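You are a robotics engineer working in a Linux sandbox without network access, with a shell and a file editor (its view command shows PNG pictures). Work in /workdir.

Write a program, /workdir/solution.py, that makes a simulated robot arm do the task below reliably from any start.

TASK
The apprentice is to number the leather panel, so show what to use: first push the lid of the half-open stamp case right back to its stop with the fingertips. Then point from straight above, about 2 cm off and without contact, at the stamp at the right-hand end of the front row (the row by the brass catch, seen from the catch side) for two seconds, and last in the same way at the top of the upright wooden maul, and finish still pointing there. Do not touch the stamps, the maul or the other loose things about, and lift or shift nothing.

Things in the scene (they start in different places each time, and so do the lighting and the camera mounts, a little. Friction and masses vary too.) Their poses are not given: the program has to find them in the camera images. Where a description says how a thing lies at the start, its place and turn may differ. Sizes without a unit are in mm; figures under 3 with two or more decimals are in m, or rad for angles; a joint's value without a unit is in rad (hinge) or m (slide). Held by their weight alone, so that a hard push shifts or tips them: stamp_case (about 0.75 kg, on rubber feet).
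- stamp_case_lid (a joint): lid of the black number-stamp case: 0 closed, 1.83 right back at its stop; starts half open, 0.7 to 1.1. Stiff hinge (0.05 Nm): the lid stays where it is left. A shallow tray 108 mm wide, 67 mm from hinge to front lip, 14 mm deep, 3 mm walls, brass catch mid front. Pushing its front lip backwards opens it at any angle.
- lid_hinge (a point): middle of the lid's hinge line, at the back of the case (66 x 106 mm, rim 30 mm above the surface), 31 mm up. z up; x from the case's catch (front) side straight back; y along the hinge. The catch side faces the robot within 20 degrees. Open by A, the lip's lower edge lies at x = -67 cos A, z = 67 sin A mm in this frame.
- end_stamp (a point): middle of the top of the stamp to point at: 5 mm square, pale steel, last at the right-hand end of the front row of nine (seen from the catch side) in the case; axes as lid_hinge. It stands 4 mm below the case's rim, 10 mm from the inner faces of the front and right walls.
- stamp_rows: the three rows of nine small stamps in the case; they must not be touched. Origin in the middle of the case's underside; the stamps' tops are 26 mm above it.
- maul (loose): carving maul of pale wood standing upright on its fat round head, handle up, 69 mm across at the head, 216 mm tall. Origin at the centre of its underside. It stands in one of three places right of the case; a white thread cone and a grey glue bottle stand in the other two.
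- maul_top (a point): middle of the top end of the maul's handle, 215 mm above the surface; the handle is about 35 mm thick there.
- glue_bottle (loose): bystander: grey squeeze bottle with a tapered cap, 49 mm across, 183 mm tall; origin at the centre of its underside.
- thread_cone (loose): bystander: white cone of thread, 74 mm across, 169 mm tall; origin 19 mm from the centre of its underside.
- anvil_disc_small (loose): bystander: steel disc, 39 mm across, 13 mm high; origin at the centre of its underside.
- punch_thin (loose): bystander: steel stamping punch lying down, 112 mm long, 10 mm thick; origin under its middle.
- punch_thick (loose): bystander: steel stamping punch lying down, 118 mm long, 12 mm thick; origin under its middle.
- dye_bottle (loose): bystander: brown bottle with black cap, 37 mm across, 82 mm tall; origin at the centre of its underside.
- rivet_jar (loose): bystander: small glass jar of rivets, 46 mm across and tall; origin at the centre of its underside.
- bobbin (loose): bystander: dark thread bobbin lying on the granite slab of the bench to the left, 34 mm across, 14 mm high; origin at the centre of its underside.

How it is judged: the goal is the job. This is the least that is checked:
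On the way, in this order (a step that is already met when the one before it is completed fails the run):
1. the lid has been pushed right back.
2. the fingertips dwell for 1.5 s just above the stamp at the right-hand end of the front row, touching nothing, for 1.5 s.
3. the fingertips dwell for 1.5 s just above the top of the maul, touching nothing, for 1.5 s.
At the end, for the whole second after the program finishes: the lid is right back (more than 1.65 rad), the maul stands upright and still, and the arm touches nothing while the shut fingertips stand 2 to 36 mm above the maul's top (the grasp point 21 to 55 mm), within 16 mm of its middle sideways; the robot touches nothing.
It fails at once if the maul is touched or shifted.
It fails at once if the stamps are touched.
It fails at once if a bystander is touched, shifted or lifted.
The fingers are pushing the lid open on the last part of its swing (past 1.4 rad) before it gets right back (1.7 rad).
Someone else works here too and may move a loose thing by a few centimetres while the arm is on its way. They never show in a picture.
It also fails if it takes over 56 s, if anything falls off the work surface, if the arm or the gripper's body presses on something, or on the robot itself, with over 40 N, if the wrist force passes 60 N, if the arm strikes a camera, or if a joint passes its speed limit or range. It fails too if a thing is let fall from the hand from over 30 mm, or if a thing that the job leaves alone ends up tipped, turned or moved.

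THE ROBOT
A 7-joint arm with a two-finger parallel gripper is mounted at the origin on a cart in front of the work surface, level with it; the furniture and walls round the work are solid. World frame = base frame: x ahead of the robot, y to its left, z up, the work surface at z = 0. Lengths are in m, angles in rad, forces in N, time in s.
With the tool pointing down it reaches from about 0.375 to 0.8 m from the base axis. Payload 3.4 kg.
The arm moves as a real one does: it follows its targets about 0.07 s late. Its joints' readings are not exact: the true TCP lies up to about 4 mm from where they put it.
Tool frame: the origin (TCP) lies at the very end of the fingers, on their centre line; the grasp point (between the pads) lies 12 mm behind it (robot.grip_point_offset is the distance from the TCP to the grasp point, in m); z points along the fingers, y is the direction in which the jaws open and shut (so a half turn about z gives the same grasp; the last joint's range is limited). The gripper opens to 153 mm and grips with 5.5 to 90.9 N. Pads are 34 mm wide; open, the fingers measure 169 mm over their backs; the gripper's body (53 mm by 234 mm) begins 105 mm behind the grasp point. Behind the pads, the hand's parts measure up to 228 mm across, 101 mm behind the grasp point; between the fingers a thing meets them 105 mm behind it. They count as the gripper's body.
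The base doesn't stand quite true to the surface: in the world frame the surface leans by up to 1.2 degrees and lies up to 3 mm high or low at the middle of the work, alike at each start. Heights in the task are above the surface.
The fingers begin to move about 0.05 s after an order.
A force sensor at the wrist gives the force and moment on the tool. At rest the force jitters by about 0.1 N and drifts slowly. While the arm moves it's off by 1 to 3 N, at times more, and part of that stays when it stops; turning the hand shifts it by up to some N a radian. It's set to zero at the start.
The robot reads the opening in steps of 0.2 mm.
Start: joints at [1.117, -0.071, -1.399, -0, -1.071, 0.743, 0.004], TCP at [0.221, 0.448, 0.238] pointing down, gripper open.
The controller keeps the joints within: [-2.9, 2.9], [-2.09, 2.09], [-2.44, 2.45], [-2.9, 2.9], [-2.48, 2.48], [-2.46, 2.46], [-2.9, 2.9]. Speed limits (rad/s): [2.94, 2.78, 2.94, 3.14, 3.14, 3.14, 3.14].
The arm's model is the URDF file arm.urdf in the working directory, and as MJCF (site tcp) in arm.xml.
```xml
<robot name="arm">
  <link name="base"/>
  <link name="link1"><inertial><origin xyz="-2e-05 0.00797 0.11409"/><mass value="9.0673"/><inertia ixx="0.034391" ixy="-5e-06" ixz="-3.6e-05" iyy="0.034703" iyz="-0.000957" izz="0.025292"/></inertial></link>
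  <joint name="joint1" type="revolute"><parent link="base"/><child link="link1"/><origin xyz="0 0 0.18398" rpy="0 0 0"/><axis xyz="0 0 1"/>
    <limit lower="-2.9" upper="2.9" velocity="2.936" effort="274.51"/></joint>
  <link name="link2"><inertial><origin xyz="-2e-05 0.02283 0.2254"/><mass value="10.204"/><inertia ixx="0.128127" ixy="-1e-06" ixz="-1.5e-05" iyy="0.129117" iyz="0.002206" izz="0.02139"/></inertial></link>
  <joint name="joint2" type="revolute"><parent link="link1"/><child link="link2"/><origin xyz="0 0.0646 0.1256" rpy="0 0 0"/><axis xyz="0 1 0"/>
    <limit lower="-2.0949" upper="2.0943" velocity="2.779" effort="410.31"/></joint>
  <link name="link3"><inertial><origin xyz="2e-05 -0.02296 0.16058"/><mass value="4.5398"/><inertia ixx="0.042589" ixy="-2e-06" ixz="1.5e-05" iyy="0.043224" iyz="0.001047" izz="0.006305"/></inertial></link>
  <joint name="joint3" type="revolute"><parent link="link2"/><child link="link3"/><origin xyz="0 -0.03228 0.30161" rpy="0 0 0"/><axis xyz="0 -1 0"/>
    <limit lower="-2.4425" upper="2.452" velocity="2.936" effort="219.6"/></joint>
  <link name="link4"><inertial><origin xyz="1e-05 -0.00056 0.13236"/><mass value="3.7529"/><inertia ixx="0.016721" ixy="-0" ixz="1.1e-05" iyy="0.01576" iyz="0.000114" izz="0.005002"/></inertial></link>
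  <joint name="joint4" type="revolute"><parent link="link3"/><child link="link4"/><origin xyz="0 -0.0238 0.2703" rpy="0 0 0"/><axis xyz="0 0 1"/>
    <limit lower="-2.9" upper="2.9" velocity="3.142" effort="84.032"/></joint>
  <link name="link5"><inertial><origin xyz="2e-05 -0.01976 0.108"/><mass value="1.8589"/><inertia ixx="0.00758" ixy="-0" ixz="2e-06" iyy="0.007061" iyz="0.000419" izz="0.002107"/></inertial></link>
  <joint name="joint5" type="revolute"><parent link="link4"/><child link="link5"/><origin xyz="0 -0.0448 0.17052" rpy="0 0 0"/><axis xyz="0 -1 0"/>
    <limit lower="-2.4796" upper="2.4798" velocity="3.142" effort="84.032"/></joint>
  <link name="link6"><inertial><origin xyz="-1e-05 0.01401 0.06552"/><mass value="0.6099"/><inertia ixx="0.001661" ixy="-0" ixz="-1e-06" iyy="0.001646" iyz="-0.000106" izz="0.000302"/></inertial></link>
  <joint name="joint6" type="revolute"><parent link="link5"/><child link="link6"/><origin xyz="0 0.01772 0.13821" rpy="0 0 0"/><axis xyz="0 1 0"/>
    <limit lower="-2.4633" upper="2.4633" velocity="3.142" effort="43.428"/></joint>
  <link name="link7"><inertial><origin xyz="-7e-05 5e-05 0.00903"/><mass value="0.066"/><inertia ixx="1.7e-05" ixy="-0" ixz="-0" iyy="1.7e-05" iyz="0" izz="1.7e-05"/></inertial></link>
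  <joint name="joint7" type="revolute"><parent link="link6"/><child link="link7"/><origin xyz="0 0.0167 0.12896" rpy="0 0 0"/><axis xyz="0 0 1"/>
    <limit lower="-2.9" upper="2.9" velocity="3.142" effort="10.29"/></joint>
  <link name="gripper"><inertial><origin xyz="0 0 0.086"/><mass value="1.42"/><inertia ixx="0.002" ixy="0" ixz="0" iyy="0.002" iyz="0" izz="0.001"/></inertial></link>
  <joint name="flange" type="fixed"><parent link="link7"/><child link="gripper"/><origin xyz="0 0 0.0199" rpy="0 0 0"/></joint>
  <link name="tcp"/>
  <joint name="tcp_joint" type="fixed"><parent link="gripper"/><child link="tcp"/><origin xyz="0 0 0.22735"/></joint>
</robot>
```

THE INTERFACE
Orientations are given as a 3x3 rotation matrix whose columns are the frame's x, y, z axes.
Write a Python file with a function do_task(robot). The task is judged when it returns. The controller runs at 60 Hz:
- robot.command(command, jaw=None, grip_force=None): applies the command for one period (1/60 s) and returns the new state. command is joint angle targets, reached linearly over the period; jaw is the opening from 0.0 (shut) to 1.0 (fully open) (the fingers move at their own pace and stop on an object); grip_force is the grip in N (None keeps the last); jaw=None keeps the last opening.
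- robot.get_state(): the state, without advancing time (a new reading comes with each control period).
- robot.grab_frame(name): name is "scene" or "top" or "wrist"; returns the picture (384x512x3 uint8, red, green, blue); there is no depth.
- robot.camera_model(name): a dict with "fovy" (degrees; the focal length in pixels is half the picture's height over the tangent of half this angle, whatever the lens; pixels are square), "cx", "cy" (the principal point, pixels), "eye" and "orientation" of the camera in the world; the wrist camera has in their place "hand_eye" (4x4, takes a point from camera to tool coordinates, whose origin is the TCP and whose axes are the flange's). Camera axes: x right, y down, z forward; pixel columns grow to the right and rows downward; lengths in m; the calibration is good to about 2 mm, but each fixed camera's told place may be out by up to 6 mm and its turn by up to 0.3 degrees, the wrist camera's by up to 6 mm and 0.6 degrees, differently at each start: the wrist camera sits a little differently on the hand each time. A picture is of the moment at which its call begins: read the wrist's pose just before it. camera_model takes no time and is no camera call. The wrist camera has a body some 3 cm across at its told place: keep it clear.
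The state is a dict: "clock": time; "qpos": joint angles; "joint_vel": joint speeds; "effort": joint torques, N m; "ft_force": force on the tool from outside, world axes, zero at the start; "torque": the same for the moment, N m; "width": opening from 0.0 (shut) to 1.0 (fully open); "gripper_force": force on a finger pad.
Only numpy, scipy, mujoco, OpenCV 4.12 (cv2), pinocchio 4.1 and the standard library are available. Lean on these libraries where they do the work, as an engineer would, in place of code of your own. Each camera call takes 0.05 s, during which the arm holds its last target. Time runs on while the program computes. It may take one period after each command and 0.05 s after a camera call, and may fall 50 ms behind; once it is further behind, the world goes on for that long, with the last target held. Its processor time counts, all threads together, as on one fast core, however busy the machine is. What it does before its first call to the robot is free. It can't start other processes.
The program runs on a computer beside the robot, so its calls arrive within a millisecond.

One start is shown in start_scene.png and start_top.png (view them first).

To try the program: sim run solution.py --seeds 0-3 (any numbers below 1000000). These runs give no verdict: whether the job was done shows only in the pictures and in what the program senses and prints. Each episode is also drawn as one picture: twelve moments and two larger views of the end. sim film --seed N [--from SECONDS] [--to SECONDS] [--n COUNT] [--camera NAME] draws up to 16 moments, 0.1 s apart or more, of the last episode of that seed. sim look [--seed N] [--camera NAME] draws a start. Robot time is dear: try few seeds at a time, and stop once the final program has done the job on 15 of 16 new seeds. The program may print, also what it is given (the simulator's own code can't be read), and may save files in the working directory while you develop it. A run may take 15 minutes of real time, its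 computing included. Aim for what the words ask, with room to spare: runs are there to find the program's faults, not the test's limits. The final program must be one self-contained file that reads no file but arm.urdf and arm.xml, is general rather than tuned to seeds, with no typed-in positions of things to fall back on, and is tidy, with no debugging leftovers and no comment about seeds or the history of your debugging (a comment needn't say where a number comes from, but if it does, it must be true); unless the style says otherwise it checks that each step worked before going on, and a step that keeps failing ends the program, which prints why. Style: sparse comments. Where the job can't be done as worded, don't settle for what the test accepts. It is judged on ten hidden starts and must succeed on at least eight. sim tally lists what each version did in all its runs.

View /workdir/start_scene.png

View /workdir/start_top.png

```bash
cd /workdir; ls -la; cat arm.xml; sim --help; nproc
```

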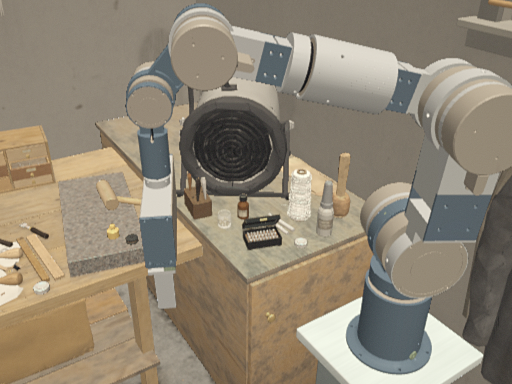

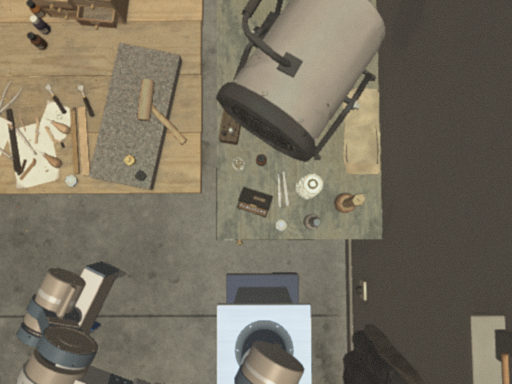

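```text
total 636
drwxr-xr-x  3 agent agent   4096 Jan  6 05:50 .
drwxr-xr-x 23 root  root    4096 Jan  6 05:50 ..
-rw-r--r--  1 agent agent   3488 Jan  1  1970 arm.urdf
-rw-r--r--  1 agent agent   2423 Jan  1  1970 arm.xml
drwxr-xr-x  2 agent agent   4096 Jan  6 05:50 pics
-rw-r--r--  1 agent agent 301204 Jan  1  1970 start_scene.png
-rw-r--r--  1 agent agent 327644 Jan  1  1970 start_top.png
<mujoco model="arm">
  <compiler angle="radian" eulerseq="XYZ"/>
  <worldbody>
    <body name="link1" pos="0 0 0.18398" euler="0 0 0">
      <joint name="joint1" axis="0 0 1" range="-2.9 2.9" armature="11.5"/>
      <inertial pos="-2e-05 0.00797 0.11409" mass="9.0673" fullinertia="0.034391 0.034703 0.025292 -5e-06 -3.6e-05 -0.000957"/>
      <body name="link2" pos="0 0.0646 0.1256" euler="0 0 0">
        <joint name="joint2" axis="0 1 0" range="-2.0949 2.0943" armature="19.7"/>
        <inertial pos="-2e-05 0.02283 0.2254" mass="10.204" fullinertia="0.128127 0.129117 0.02139 -1e-06 -1.5e-05 0.002206"/>
        <body name="link3" pos="0 -0.03228 0.30161" euler="0 0 0">
          <joint name="joint3" axis="0 -1 0" range="-2.4425 2.452" armature="10.8"/>
          <inertial pos="2e-05 -0.02296 0.16058" mass="4.5398" fullinertia="0.042589 0.043224 0.006305 -2e-06 1.5e-05 0.001047"/>
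          <body name="link4" pos="0 -0.0238 0.2703" euler="0 0 0">
            <joint name="joint4" axis="0 0 1" range="-2.9 2.9" armature="1.33"/>
            <inertial pos="1e-05 -0.00056 0.13236" mass="3.7529" fullinertia="0.016721 0.01576 0.005002 -0 1.1e-05 0.000114"/>
            <body name="link5" pos="0 -0.0448 0.17052" euler="0 0 0">
              <joint name="joint5" axis="0 -1 0" range="-2.4796 2.4798" armature="0.683"/>
              <inertial pos="2e-05 -0.01976 0.108" mass="1.8589" fullinertia="0.00758 0.007061 0.002107 -0 2e-06 0.000419"/>
              <body name="link6" pos="0 0.01772 0.13821" euler="0 0 0">
                <joint name="joint6" axis="0 1 0" range="-2.4633 2.4633" armature="0.244"/>
                <inertial pos="-1e-05 0.01401 0.06552" mass="0.6099" fullinertia="0.001661 0.001646 0.000302 -0 -1e-06 -0.000106"/>
                <body name="link7" pos="0 0.0167 0.12896" euler="0 0 0">
                  <joint name="joint7" axis="0 0 1" range="-2.9 2.9" armature="0.0309"/>
                  <inertial pos="-7e-05 5e-05 0.00903" mass="0.066" fullinertia="1.7e-05 1.7e-05 1.7e-05 -0 -0 0"/>
                  <body name="gripper" pos="0 0 0.0199" euler="0 0 0">
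                    <inertial pos="0 0 0.086" mass="1.42" diaginertia="0.002 0.002 0.001"/>
                    <site name="tcp" pos="0 0 0.22735"/>
                  </body>
                </body>
              </body>
            </body>
          </body>
        </body>
      </body>
    </body>
  </worldbody>
</mujoco>usage: sim [-h] {run,look,film,tally} ...

positional arguments:
  {run,look,film,tally}

options:
  -h, --help            show this help message and exit
4
```

```bash
cd /workdir; sim run --help; sim look --help; sim film --help; ls pics
cat > p0.py <<'E'
import numpy as np, cv2
def do_task(robot):
    np.set_printoptions(precision=4,suppress=True)
    print(robot.get_state(), robot.grip_point_offset, [a for a in dir(robot) if not a.startswith('_')])
    for n in ['scene','top','wrist']:
        print(n, robot.camera_model(n))
E
sim run p0.py --seeds 0
python3 -c "
import cv2
for n,(x0,y0,x1,y1) in dict(scene=(170,120,380,290),top=(205,100,395,250)).items():
    im=cv2.imread(f'start_{n}.png'); print(im.shape)
    cv2.imwrite(f'z_{n}.png',cv2.resize(im[y0:y1,x0:x1],None,fx=5,fy=5,interpolation=cv2.INTER_CUBIC))
"
```

View /workdir/z_scene.png

View /workdir/z_top.png

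```text
usage: sim run [-h] [--seeds SEEDS] [--film] program

positional arguments:
  program

options:
  -h, --help     show this help message and exit
  --seeds SEEDS
  --film
usage: sim look [-h] [--seed SEED] [--camera CAMERA]

options:
  -h, --help       show this help message and exit
  --seed SEED
  --camera CAMERA
usage: sim film [-h] [--seed SEED] [--from START] [--to STOP] [--n N]
                [--camera CAMERA]

options:
  -h, --help       show this help message and exit
  --seed SEED
  --from START
  --to STOP
  --n N
  --camera CAMERA
seed 0: ran (1.3 s)
  peaks (forces smoothed over 0.04 s; joint_speed as a share of its limit): {'wrist_N': 0.02, 'joint_speed': 0.0}
  printed:
    {'clock': 0.0, 'qpos': array([ 1.1167, -0.0705, -1.3986,  0.0001, -1.0712,  0.7428,  0.0037]), 'joint_vel': array([-0.0014, -0.0005, -0.0007, -0.0002,  0.0006,  0.0023, -0.    ]), 'effort': array([ -0.4889, -37.3481,  43.2665,  -1.9583,   3.2257,   0.0292,
             0.0118]), 'ft_force': array([0., 0., 0.]), 'torque': array([-0.0039, -0.0025, -0.0059]), 'gripper_force': 0.0, 'width': 0.9993198168737736} 0.0115 ['Unreachable', 'camera_model', 'command', 'get_state', 'grab_frame', 'grip_point_offset']
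    scene {'fovy': 40.90823223287182, 'cx': 255.51852378264297, 'cy': 187.9729345240533, 'eye': array([-0.5544,  0.7364,  0.9151]), 'orientation': array([[-0.5738, -0.4065,  0.711 ],
           [-0.8187,  0.3087, -0.4842],
           [-0.0226, -0.8599, -0.5099]])}
    top {'fovy': 48.87278368325705, 'cx': 254.62578438866902, 'cy': 186.6712119727229, 'eye': array([0.4694, 0.0285, 1.4584]), 'orientation': array([[ 0.0027, -0.9976,  0.069 ],
           [-1.    , -0.0024,  0.004 ],
           [-0.0038, -0.069 , -0.9976]])}
    wrist {'fovy': 48.855102226559, 'cx': 253.26072040752882, 'cy': 198.75790970636194, 'hand_eye': array([[ 0.0011,  0.9732,  0.23  , -0.0754],
           [-1.    ,  0.001 ,  0.0004,  0.0255],
           [ 0.0001, -0.23  ,  0.9732, -0.2082],
           [ 0.    ,  0.    ,  0.    ,  1.    ]])}
1 run
(384, 512, 3)
(384, 512, 3)
```

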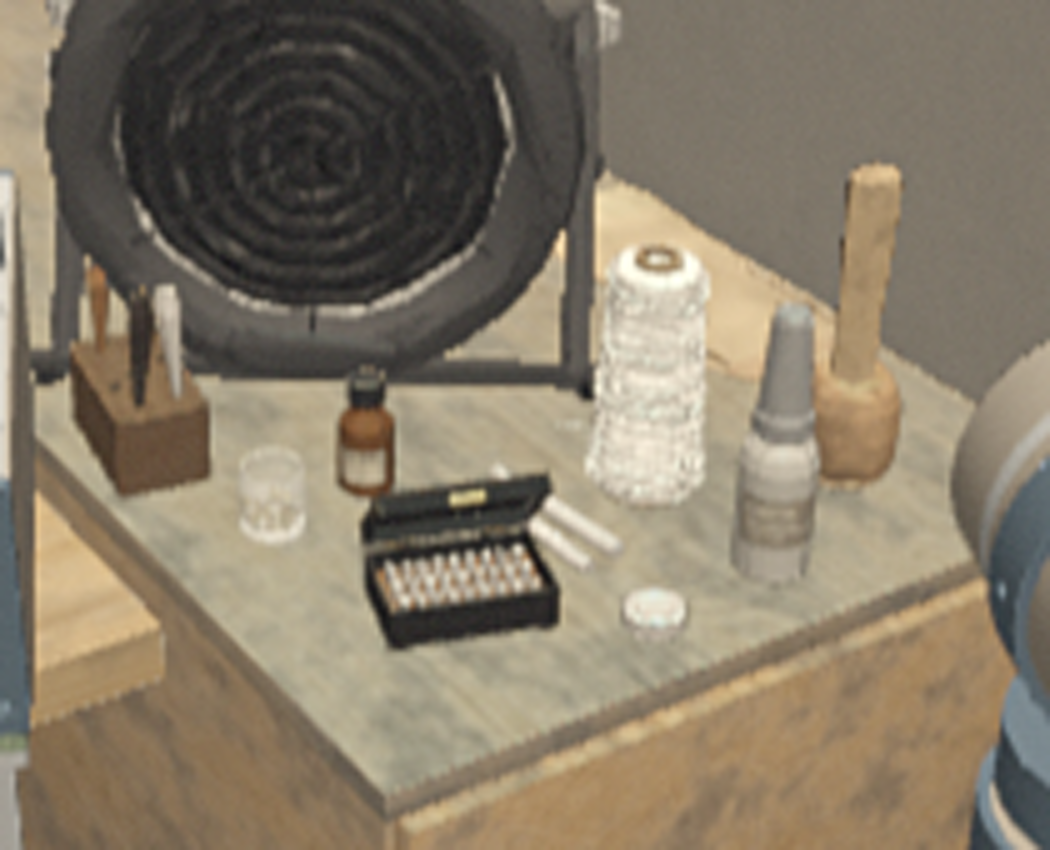

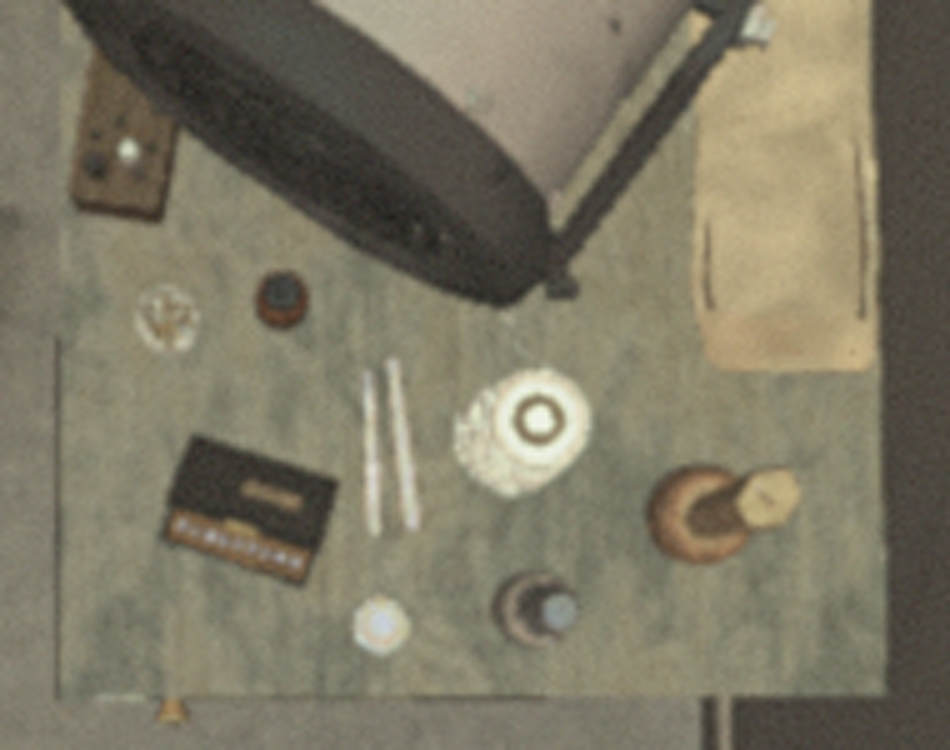

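```bash
cd /workdir; for s in 1 2 3 4 5 6 7 8; do sim look --seed $s --camera top; sim look --seed $s --camera scene; done; ls pics; sim look --seed 1 --camera wrist
python3 -c "
import mujoco,numpy as np
np.set_printoptions(precision=3,suppress=True)
m=mujoco.MjModel.from_xml_path('arm.xml');d=mujoco.MjData(m)
d.qpos[:]=[1.117, -0.071, -1.399, -0, -1.071, 0.743, 0.004];mujoco.mj_kinematics(m,d);print(d.xpos,d.site_xpos,d.site_xmat.reshape(3,3))"
```

```text
picture: /workdir/pics/look_1.png
picture: /workdir/pics/look_2.png
picture: /workdir/pics/look_3.png
picture: /workdir/pics/look_4.png
picture: /workdir/pics/look_5.png
picture: /workdir/pics/look_6.png
picture: /workdir/pics/look_7.png
picture: /workdir/pics/look_8.png
picture: /workdir/pics/look_9.png
picture: /workdir/pics/look_10.png
picture: /workdir/pics/look_11.png
picture: /workdir/pics/look_12.png
picture: /workdir/pics/look_13.png
picture: /workdir/pics/look_14.png
picture: /workdir/pics/look_15.png
picture: /workdir/pics/look_16.png
look_1.png
look_10.png
look_11.png
look_12.png
look_13.png
look_14.png
look_15.png
look_16.png
look_2.png
look_3.png
look_4.png
look_5.png
look_6.png
look_7.png
look_8.png
look_9.png
picture: /workdir/pics/look_17.png
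[[ 0.     0.     0.   ]
 [ 0.     0.     0.184]
 [-0.058  0.028  0.31 ]
 [-0.038 -0.005  0.61 ]
 [ 0.098  0.22   0.675]
 [ 0.211  0.349  0.716]
 [ 0.236  0.441  0.615]
 [ 0.221  0.448  0.486]
 [ 0.221  0.448  0.466]] [[0.221 0.448 0.238]] [[-0.442 -0.897 -0.   ]
 [-0.897  0.442 -0.   ]
 [ 0.    -0.    -1.   ]]
```

```bash
cd /workdir; python3 -c "
import cv2,numpy as np
T=[cv2.resize(cv2.imread(f'pics/look_{2*i+1}.png')[100:260,200:400],None,fx=2.4,fy=2.4,interpolation=cv2.INTER_CUBIC) for i in range(8)]
S=[cv2.resize(cv2.imread(f'pics/look_{2*i+2}.png')[125:285,180:380],None,fx=2.4,fy=2.4,interpolation=cv2.INTER_CUBIC) for i in range(8)]
cv2.imwrite('a.png',np.vstack([np.hstack(T[:4]),np.hstack(T[4:])]))
cv2.imwrite('b.png',np.vstack([np.hstack(S[:4]),np.hstack(S[4:])]))
print(cv2.imread('pics/look_1.png').shape)
"
```

View /workdir/a.png

View /workdir/b.png

View /workdir/pics/look_17.png

```text
(384, 512, 3)
```

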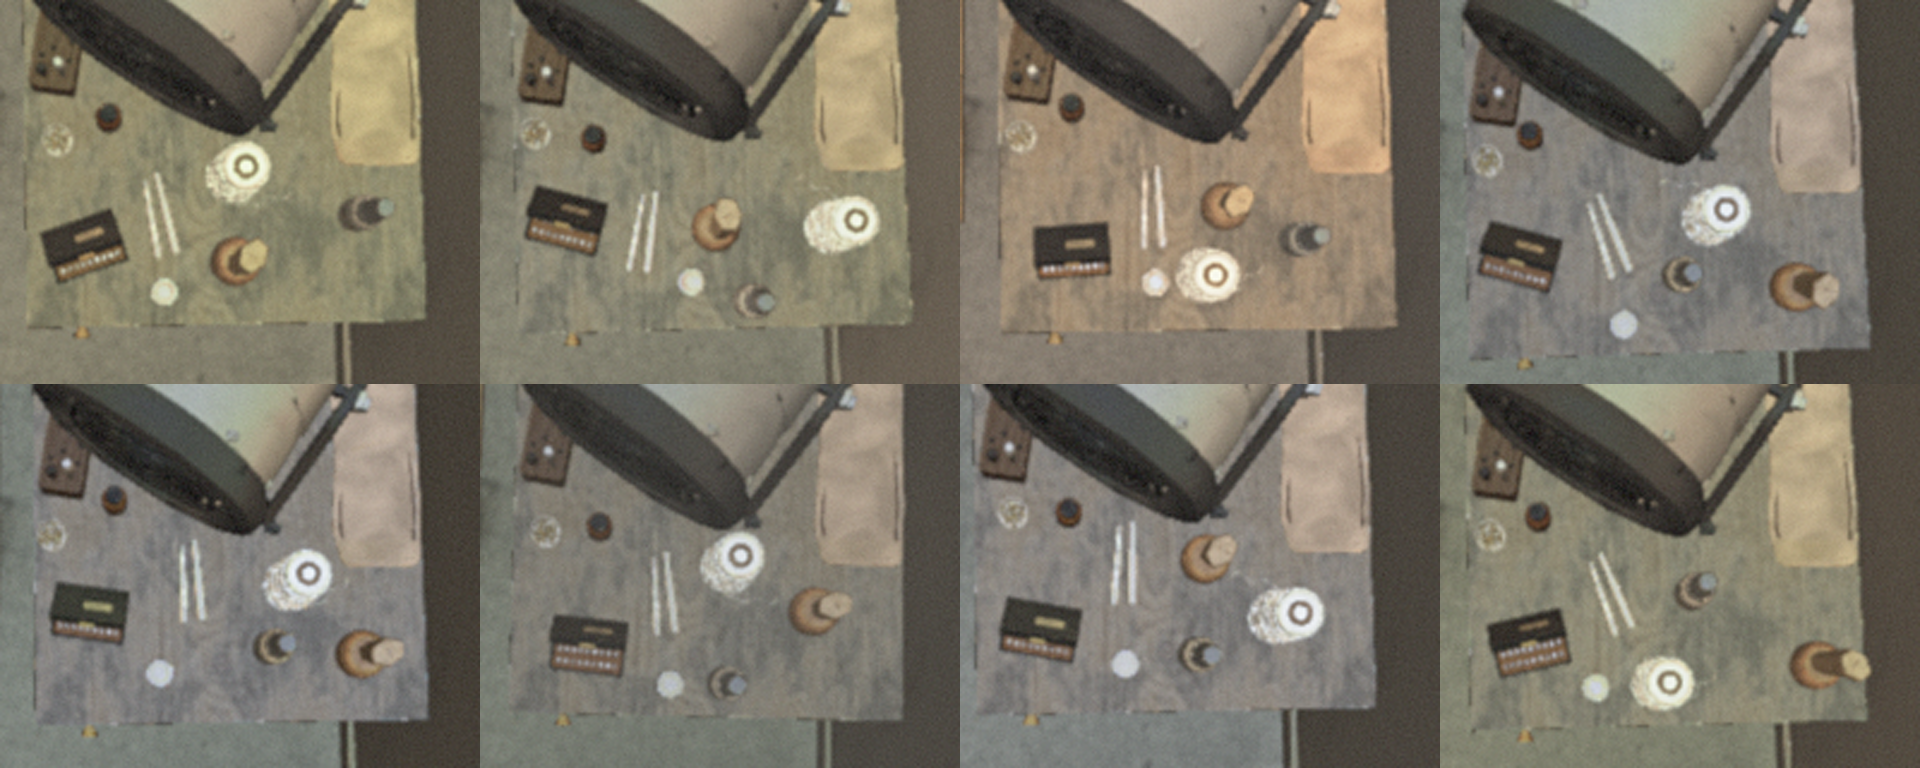

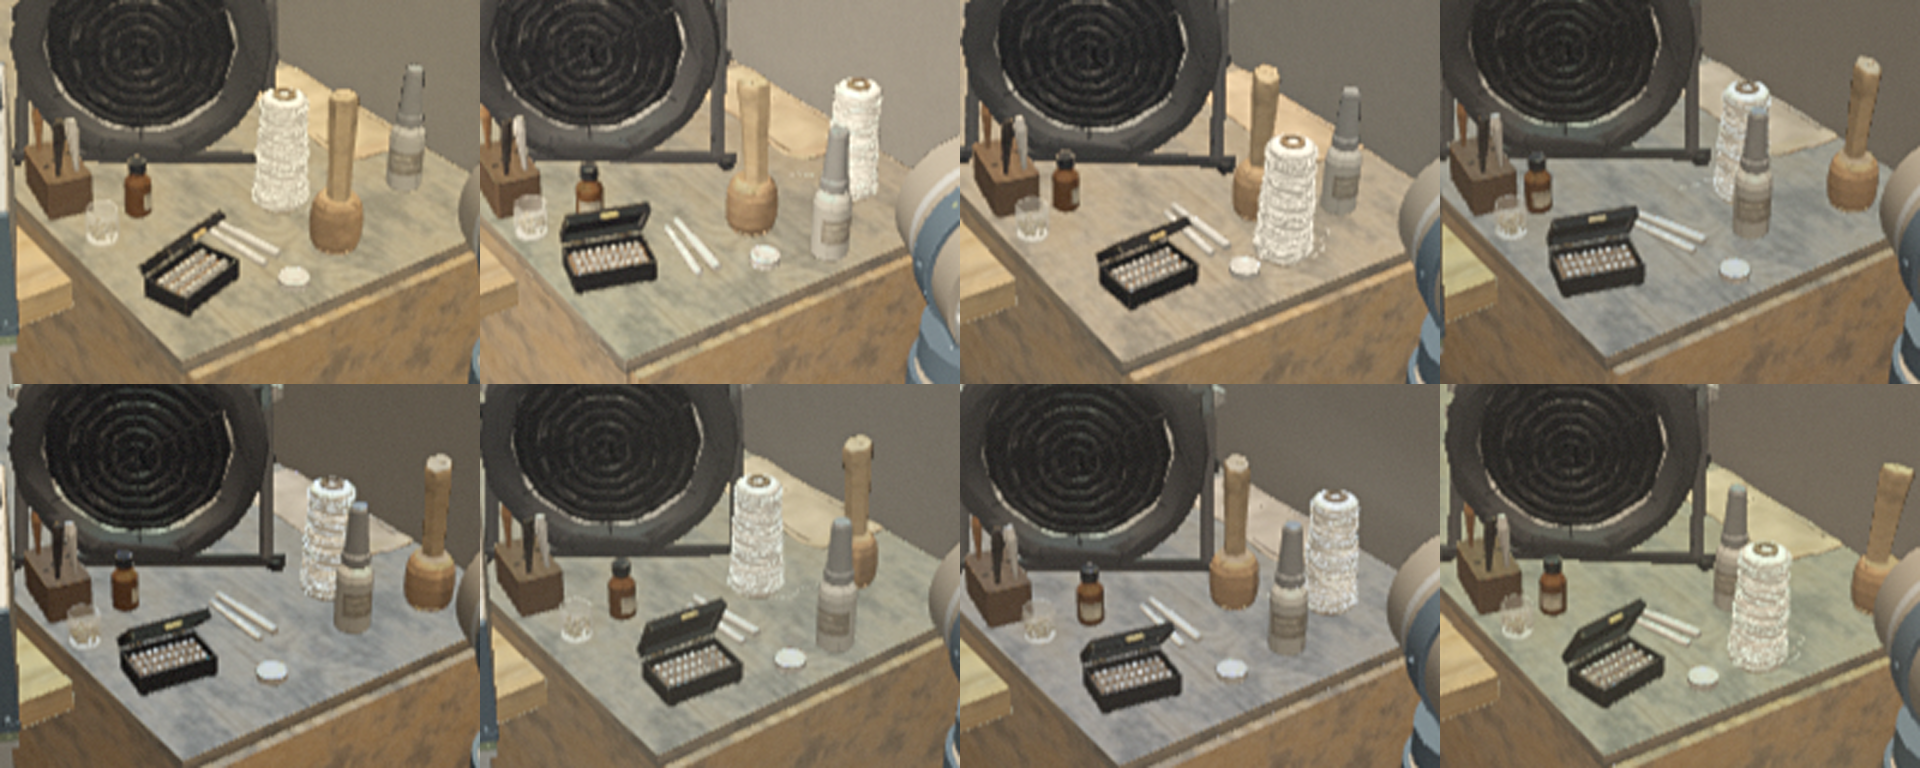

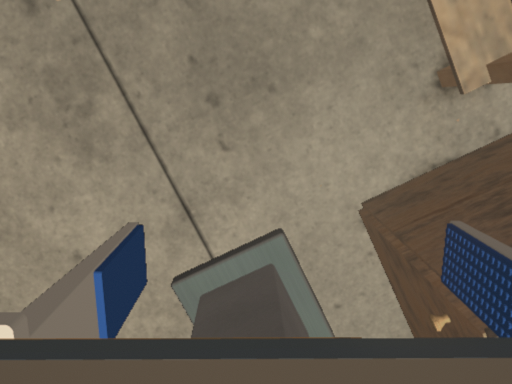

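```bash
cd /workdir; mkdir -p data; cat > p1.py <<'E'
import numpy as np, cv2, mujoco, pickle, time
from scipy.spatial.transform import Rotation as Rot
M=mujoco.MjModel.from_xml_path('arm.xml');D=mujoco.MjData(M)
def fk(q):
    D.qpos[:]=q;mujoco.mj_kinematics(M,D);return D.site_xpos[0].copy(),D.site_xmat[0].reshape(3,3).copy()
def ik(q,p,R,q0):
    q=q.copy();J=np.zeros((6,7))
    for i in range(3):
        pp,RR=fk(q);mujoco.mj_comPos(M,D);mujoco.mj_jacSite(M,D,J[:3],J[3:],0)
        e=np.r_[p-pp,cv2.Rodrigues(R@RR.T)[0].ravel()]
        n=np.zeros(7);n[5]=q0[5]-q[5]
        q+=np.linalg.solve(np.vstack([J,np.eye(7)[5]]),np.r_[e,n[5]])
    return q
def down(yaw,tilt=0):
    # yaw 0: tool x = -y world
    R=np.array([[0,-1,0],[-1,0,0],[0,0,-1.]]).T
    return Rot.from_euler('z',yaw).as_matrix()@Rot.from_euler('y',-tilt).as_matrix()@R
def do_task(robot):
    q=robot.get_state()['qpos'].copy();q0=q.copy();log=[];pics=[]
    cams={n:robot.camera_model(n) for n in['top','scene','wrist']}
    S={'q':q,'jaw':1.}
    def hold(t):
        for i in range(int(t*60)): log.append(robot.command(S['q'],jaw=S['jaw']))
    def move(p,R,T):
        p0,R0=fk(S['q']);rv=Rot.from_matrix(R@R0.T).as_rotvec();n=int(T*60)
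        for i in range(1,n+1):
            s=i/n;s=s**3*(10-15*s+6*s*s)
            S['q']=ik(S['q'],p0+(np.array(p)-p0)*s,cv2.Rodrigues(rv*s)[0]@R0,q0);log.append(robot.command(S['q'],jaw=S['jaw']))
    def snap(tag,n='wrist'):
        st=robot.get_state();pics.append((tag,n,st,robot.grab_frame(n)))
    snap('s','top');snap('s','scene');snap('s')
    im=pics[0][3];g=cv2.blur(im.mean(2),(25,15));sub=g[180:230,220:290];v,u=np.unravel_index(sub.argmin(),sub.shape)
    c=cams['top'];f=192/np.tan(np.radians(c['fovy']/2));r=c['orientation']@[(u+220-c['cx'])/f,(v+180-c['cy'])/f,1];P=c['eye']+r*(0.05-c['eye'][2])/r[2];print(P)
    move([0.38,0.15,0.27],down(0),2.0)
    move([0.45,-0.02,0.27],down(0),1.2);hold(.3);snap('hi');snap('hi','top');snap('hi','scene')
    move([P[0]-.06,P[1]+.04,0.27],down(0),1);hold(.3);snap('hi2')
    move([P[0]-.06,P[1]+.04,0.15],down(0),1);hold(.3);snap('lo')
    move([P[0]-.08,P[1]+.04,0.15],down(0,.35),1);hold(.3);snap('lotilt')
    S['jaw']=0.5;hold(1.2);snap('half')
    S['jaw']=0.;hold(1.2);snap('shut');snap('shut','scene')
    move([P[0]-.02,P[1]+.04,0.14],down(0),1);hold(.5);snap('shut2');snap('shut2','scene')
    move([P[0]-.005,P[1]+.04,0.14],down(0),3);hold(.5)
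    move([0.46,0.04,0.27],down(0),1);S['jaw']=1.
    move([0.48,-0.12,0.27],down(0),1);hold(.3);snap('m1')
    move([0.48,-0.22,0.27],down(0),1);hold(.3);snap('m2');snap('m2','scene');snap('m2','top')
    print(S['q'])
    pickle.dump((cams,pics,log),open(f'data/e_{int(cams["top"]["fovy"]*1e4)}.pkl','wb'))
E
sim run p1.py --seeds 1-2; ls data pics
```

```text
seed 1: ran (20.6 s)
  peaks (forces smoothed over 0.04 s; joint_speed as a share of its limit): {'wrist_N': 1.63, 'joint_speed': 0.55}
  printed:
    [0.49512808 0.08207434 0.05      ]
    [-4.26239646e-01  5.18067091e-02 -1.20242643e+00  8.06441349e-11
     -1.14457288e+00  7.42786633e-01 -1.99703597e+00]
seed 2: ran (20.6 s)
  peaks (forces smoothed over 0.04 s; joint_speed as a share of its limit): {'wrist_N': 1.78, 'joint_speed': 0.51}; upsets: ['stamp_case was moved 19 mm at 5.8 s']
  printed:
    [0.55179896 0.09209552 0.05      ]
    [-4.26239646e-01  5.18033635e-02 -1.20243157e+00  7.07444820e-11
     -1.14456361e+00  7.42794113e-01 -1.99703597e+00]
seed 1 drawn, picture: /workdir/pics/film_3_1.png
seed 2 drawn, picture: /workdir/pics/film_3_2.png
2 run
data:
e_488727.pkl

pics:
film_3_1.png
film_3_2.png
look_1.png
look_10.png
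look_11.png
look_12.png
look_13.png
look_14.png
look_15.png
look_16.png
look_17.png
look_2.png
look_3.png
look_4.png
look_5.png
look_6.png
look_7.png
look_8.png
look_9.png
```

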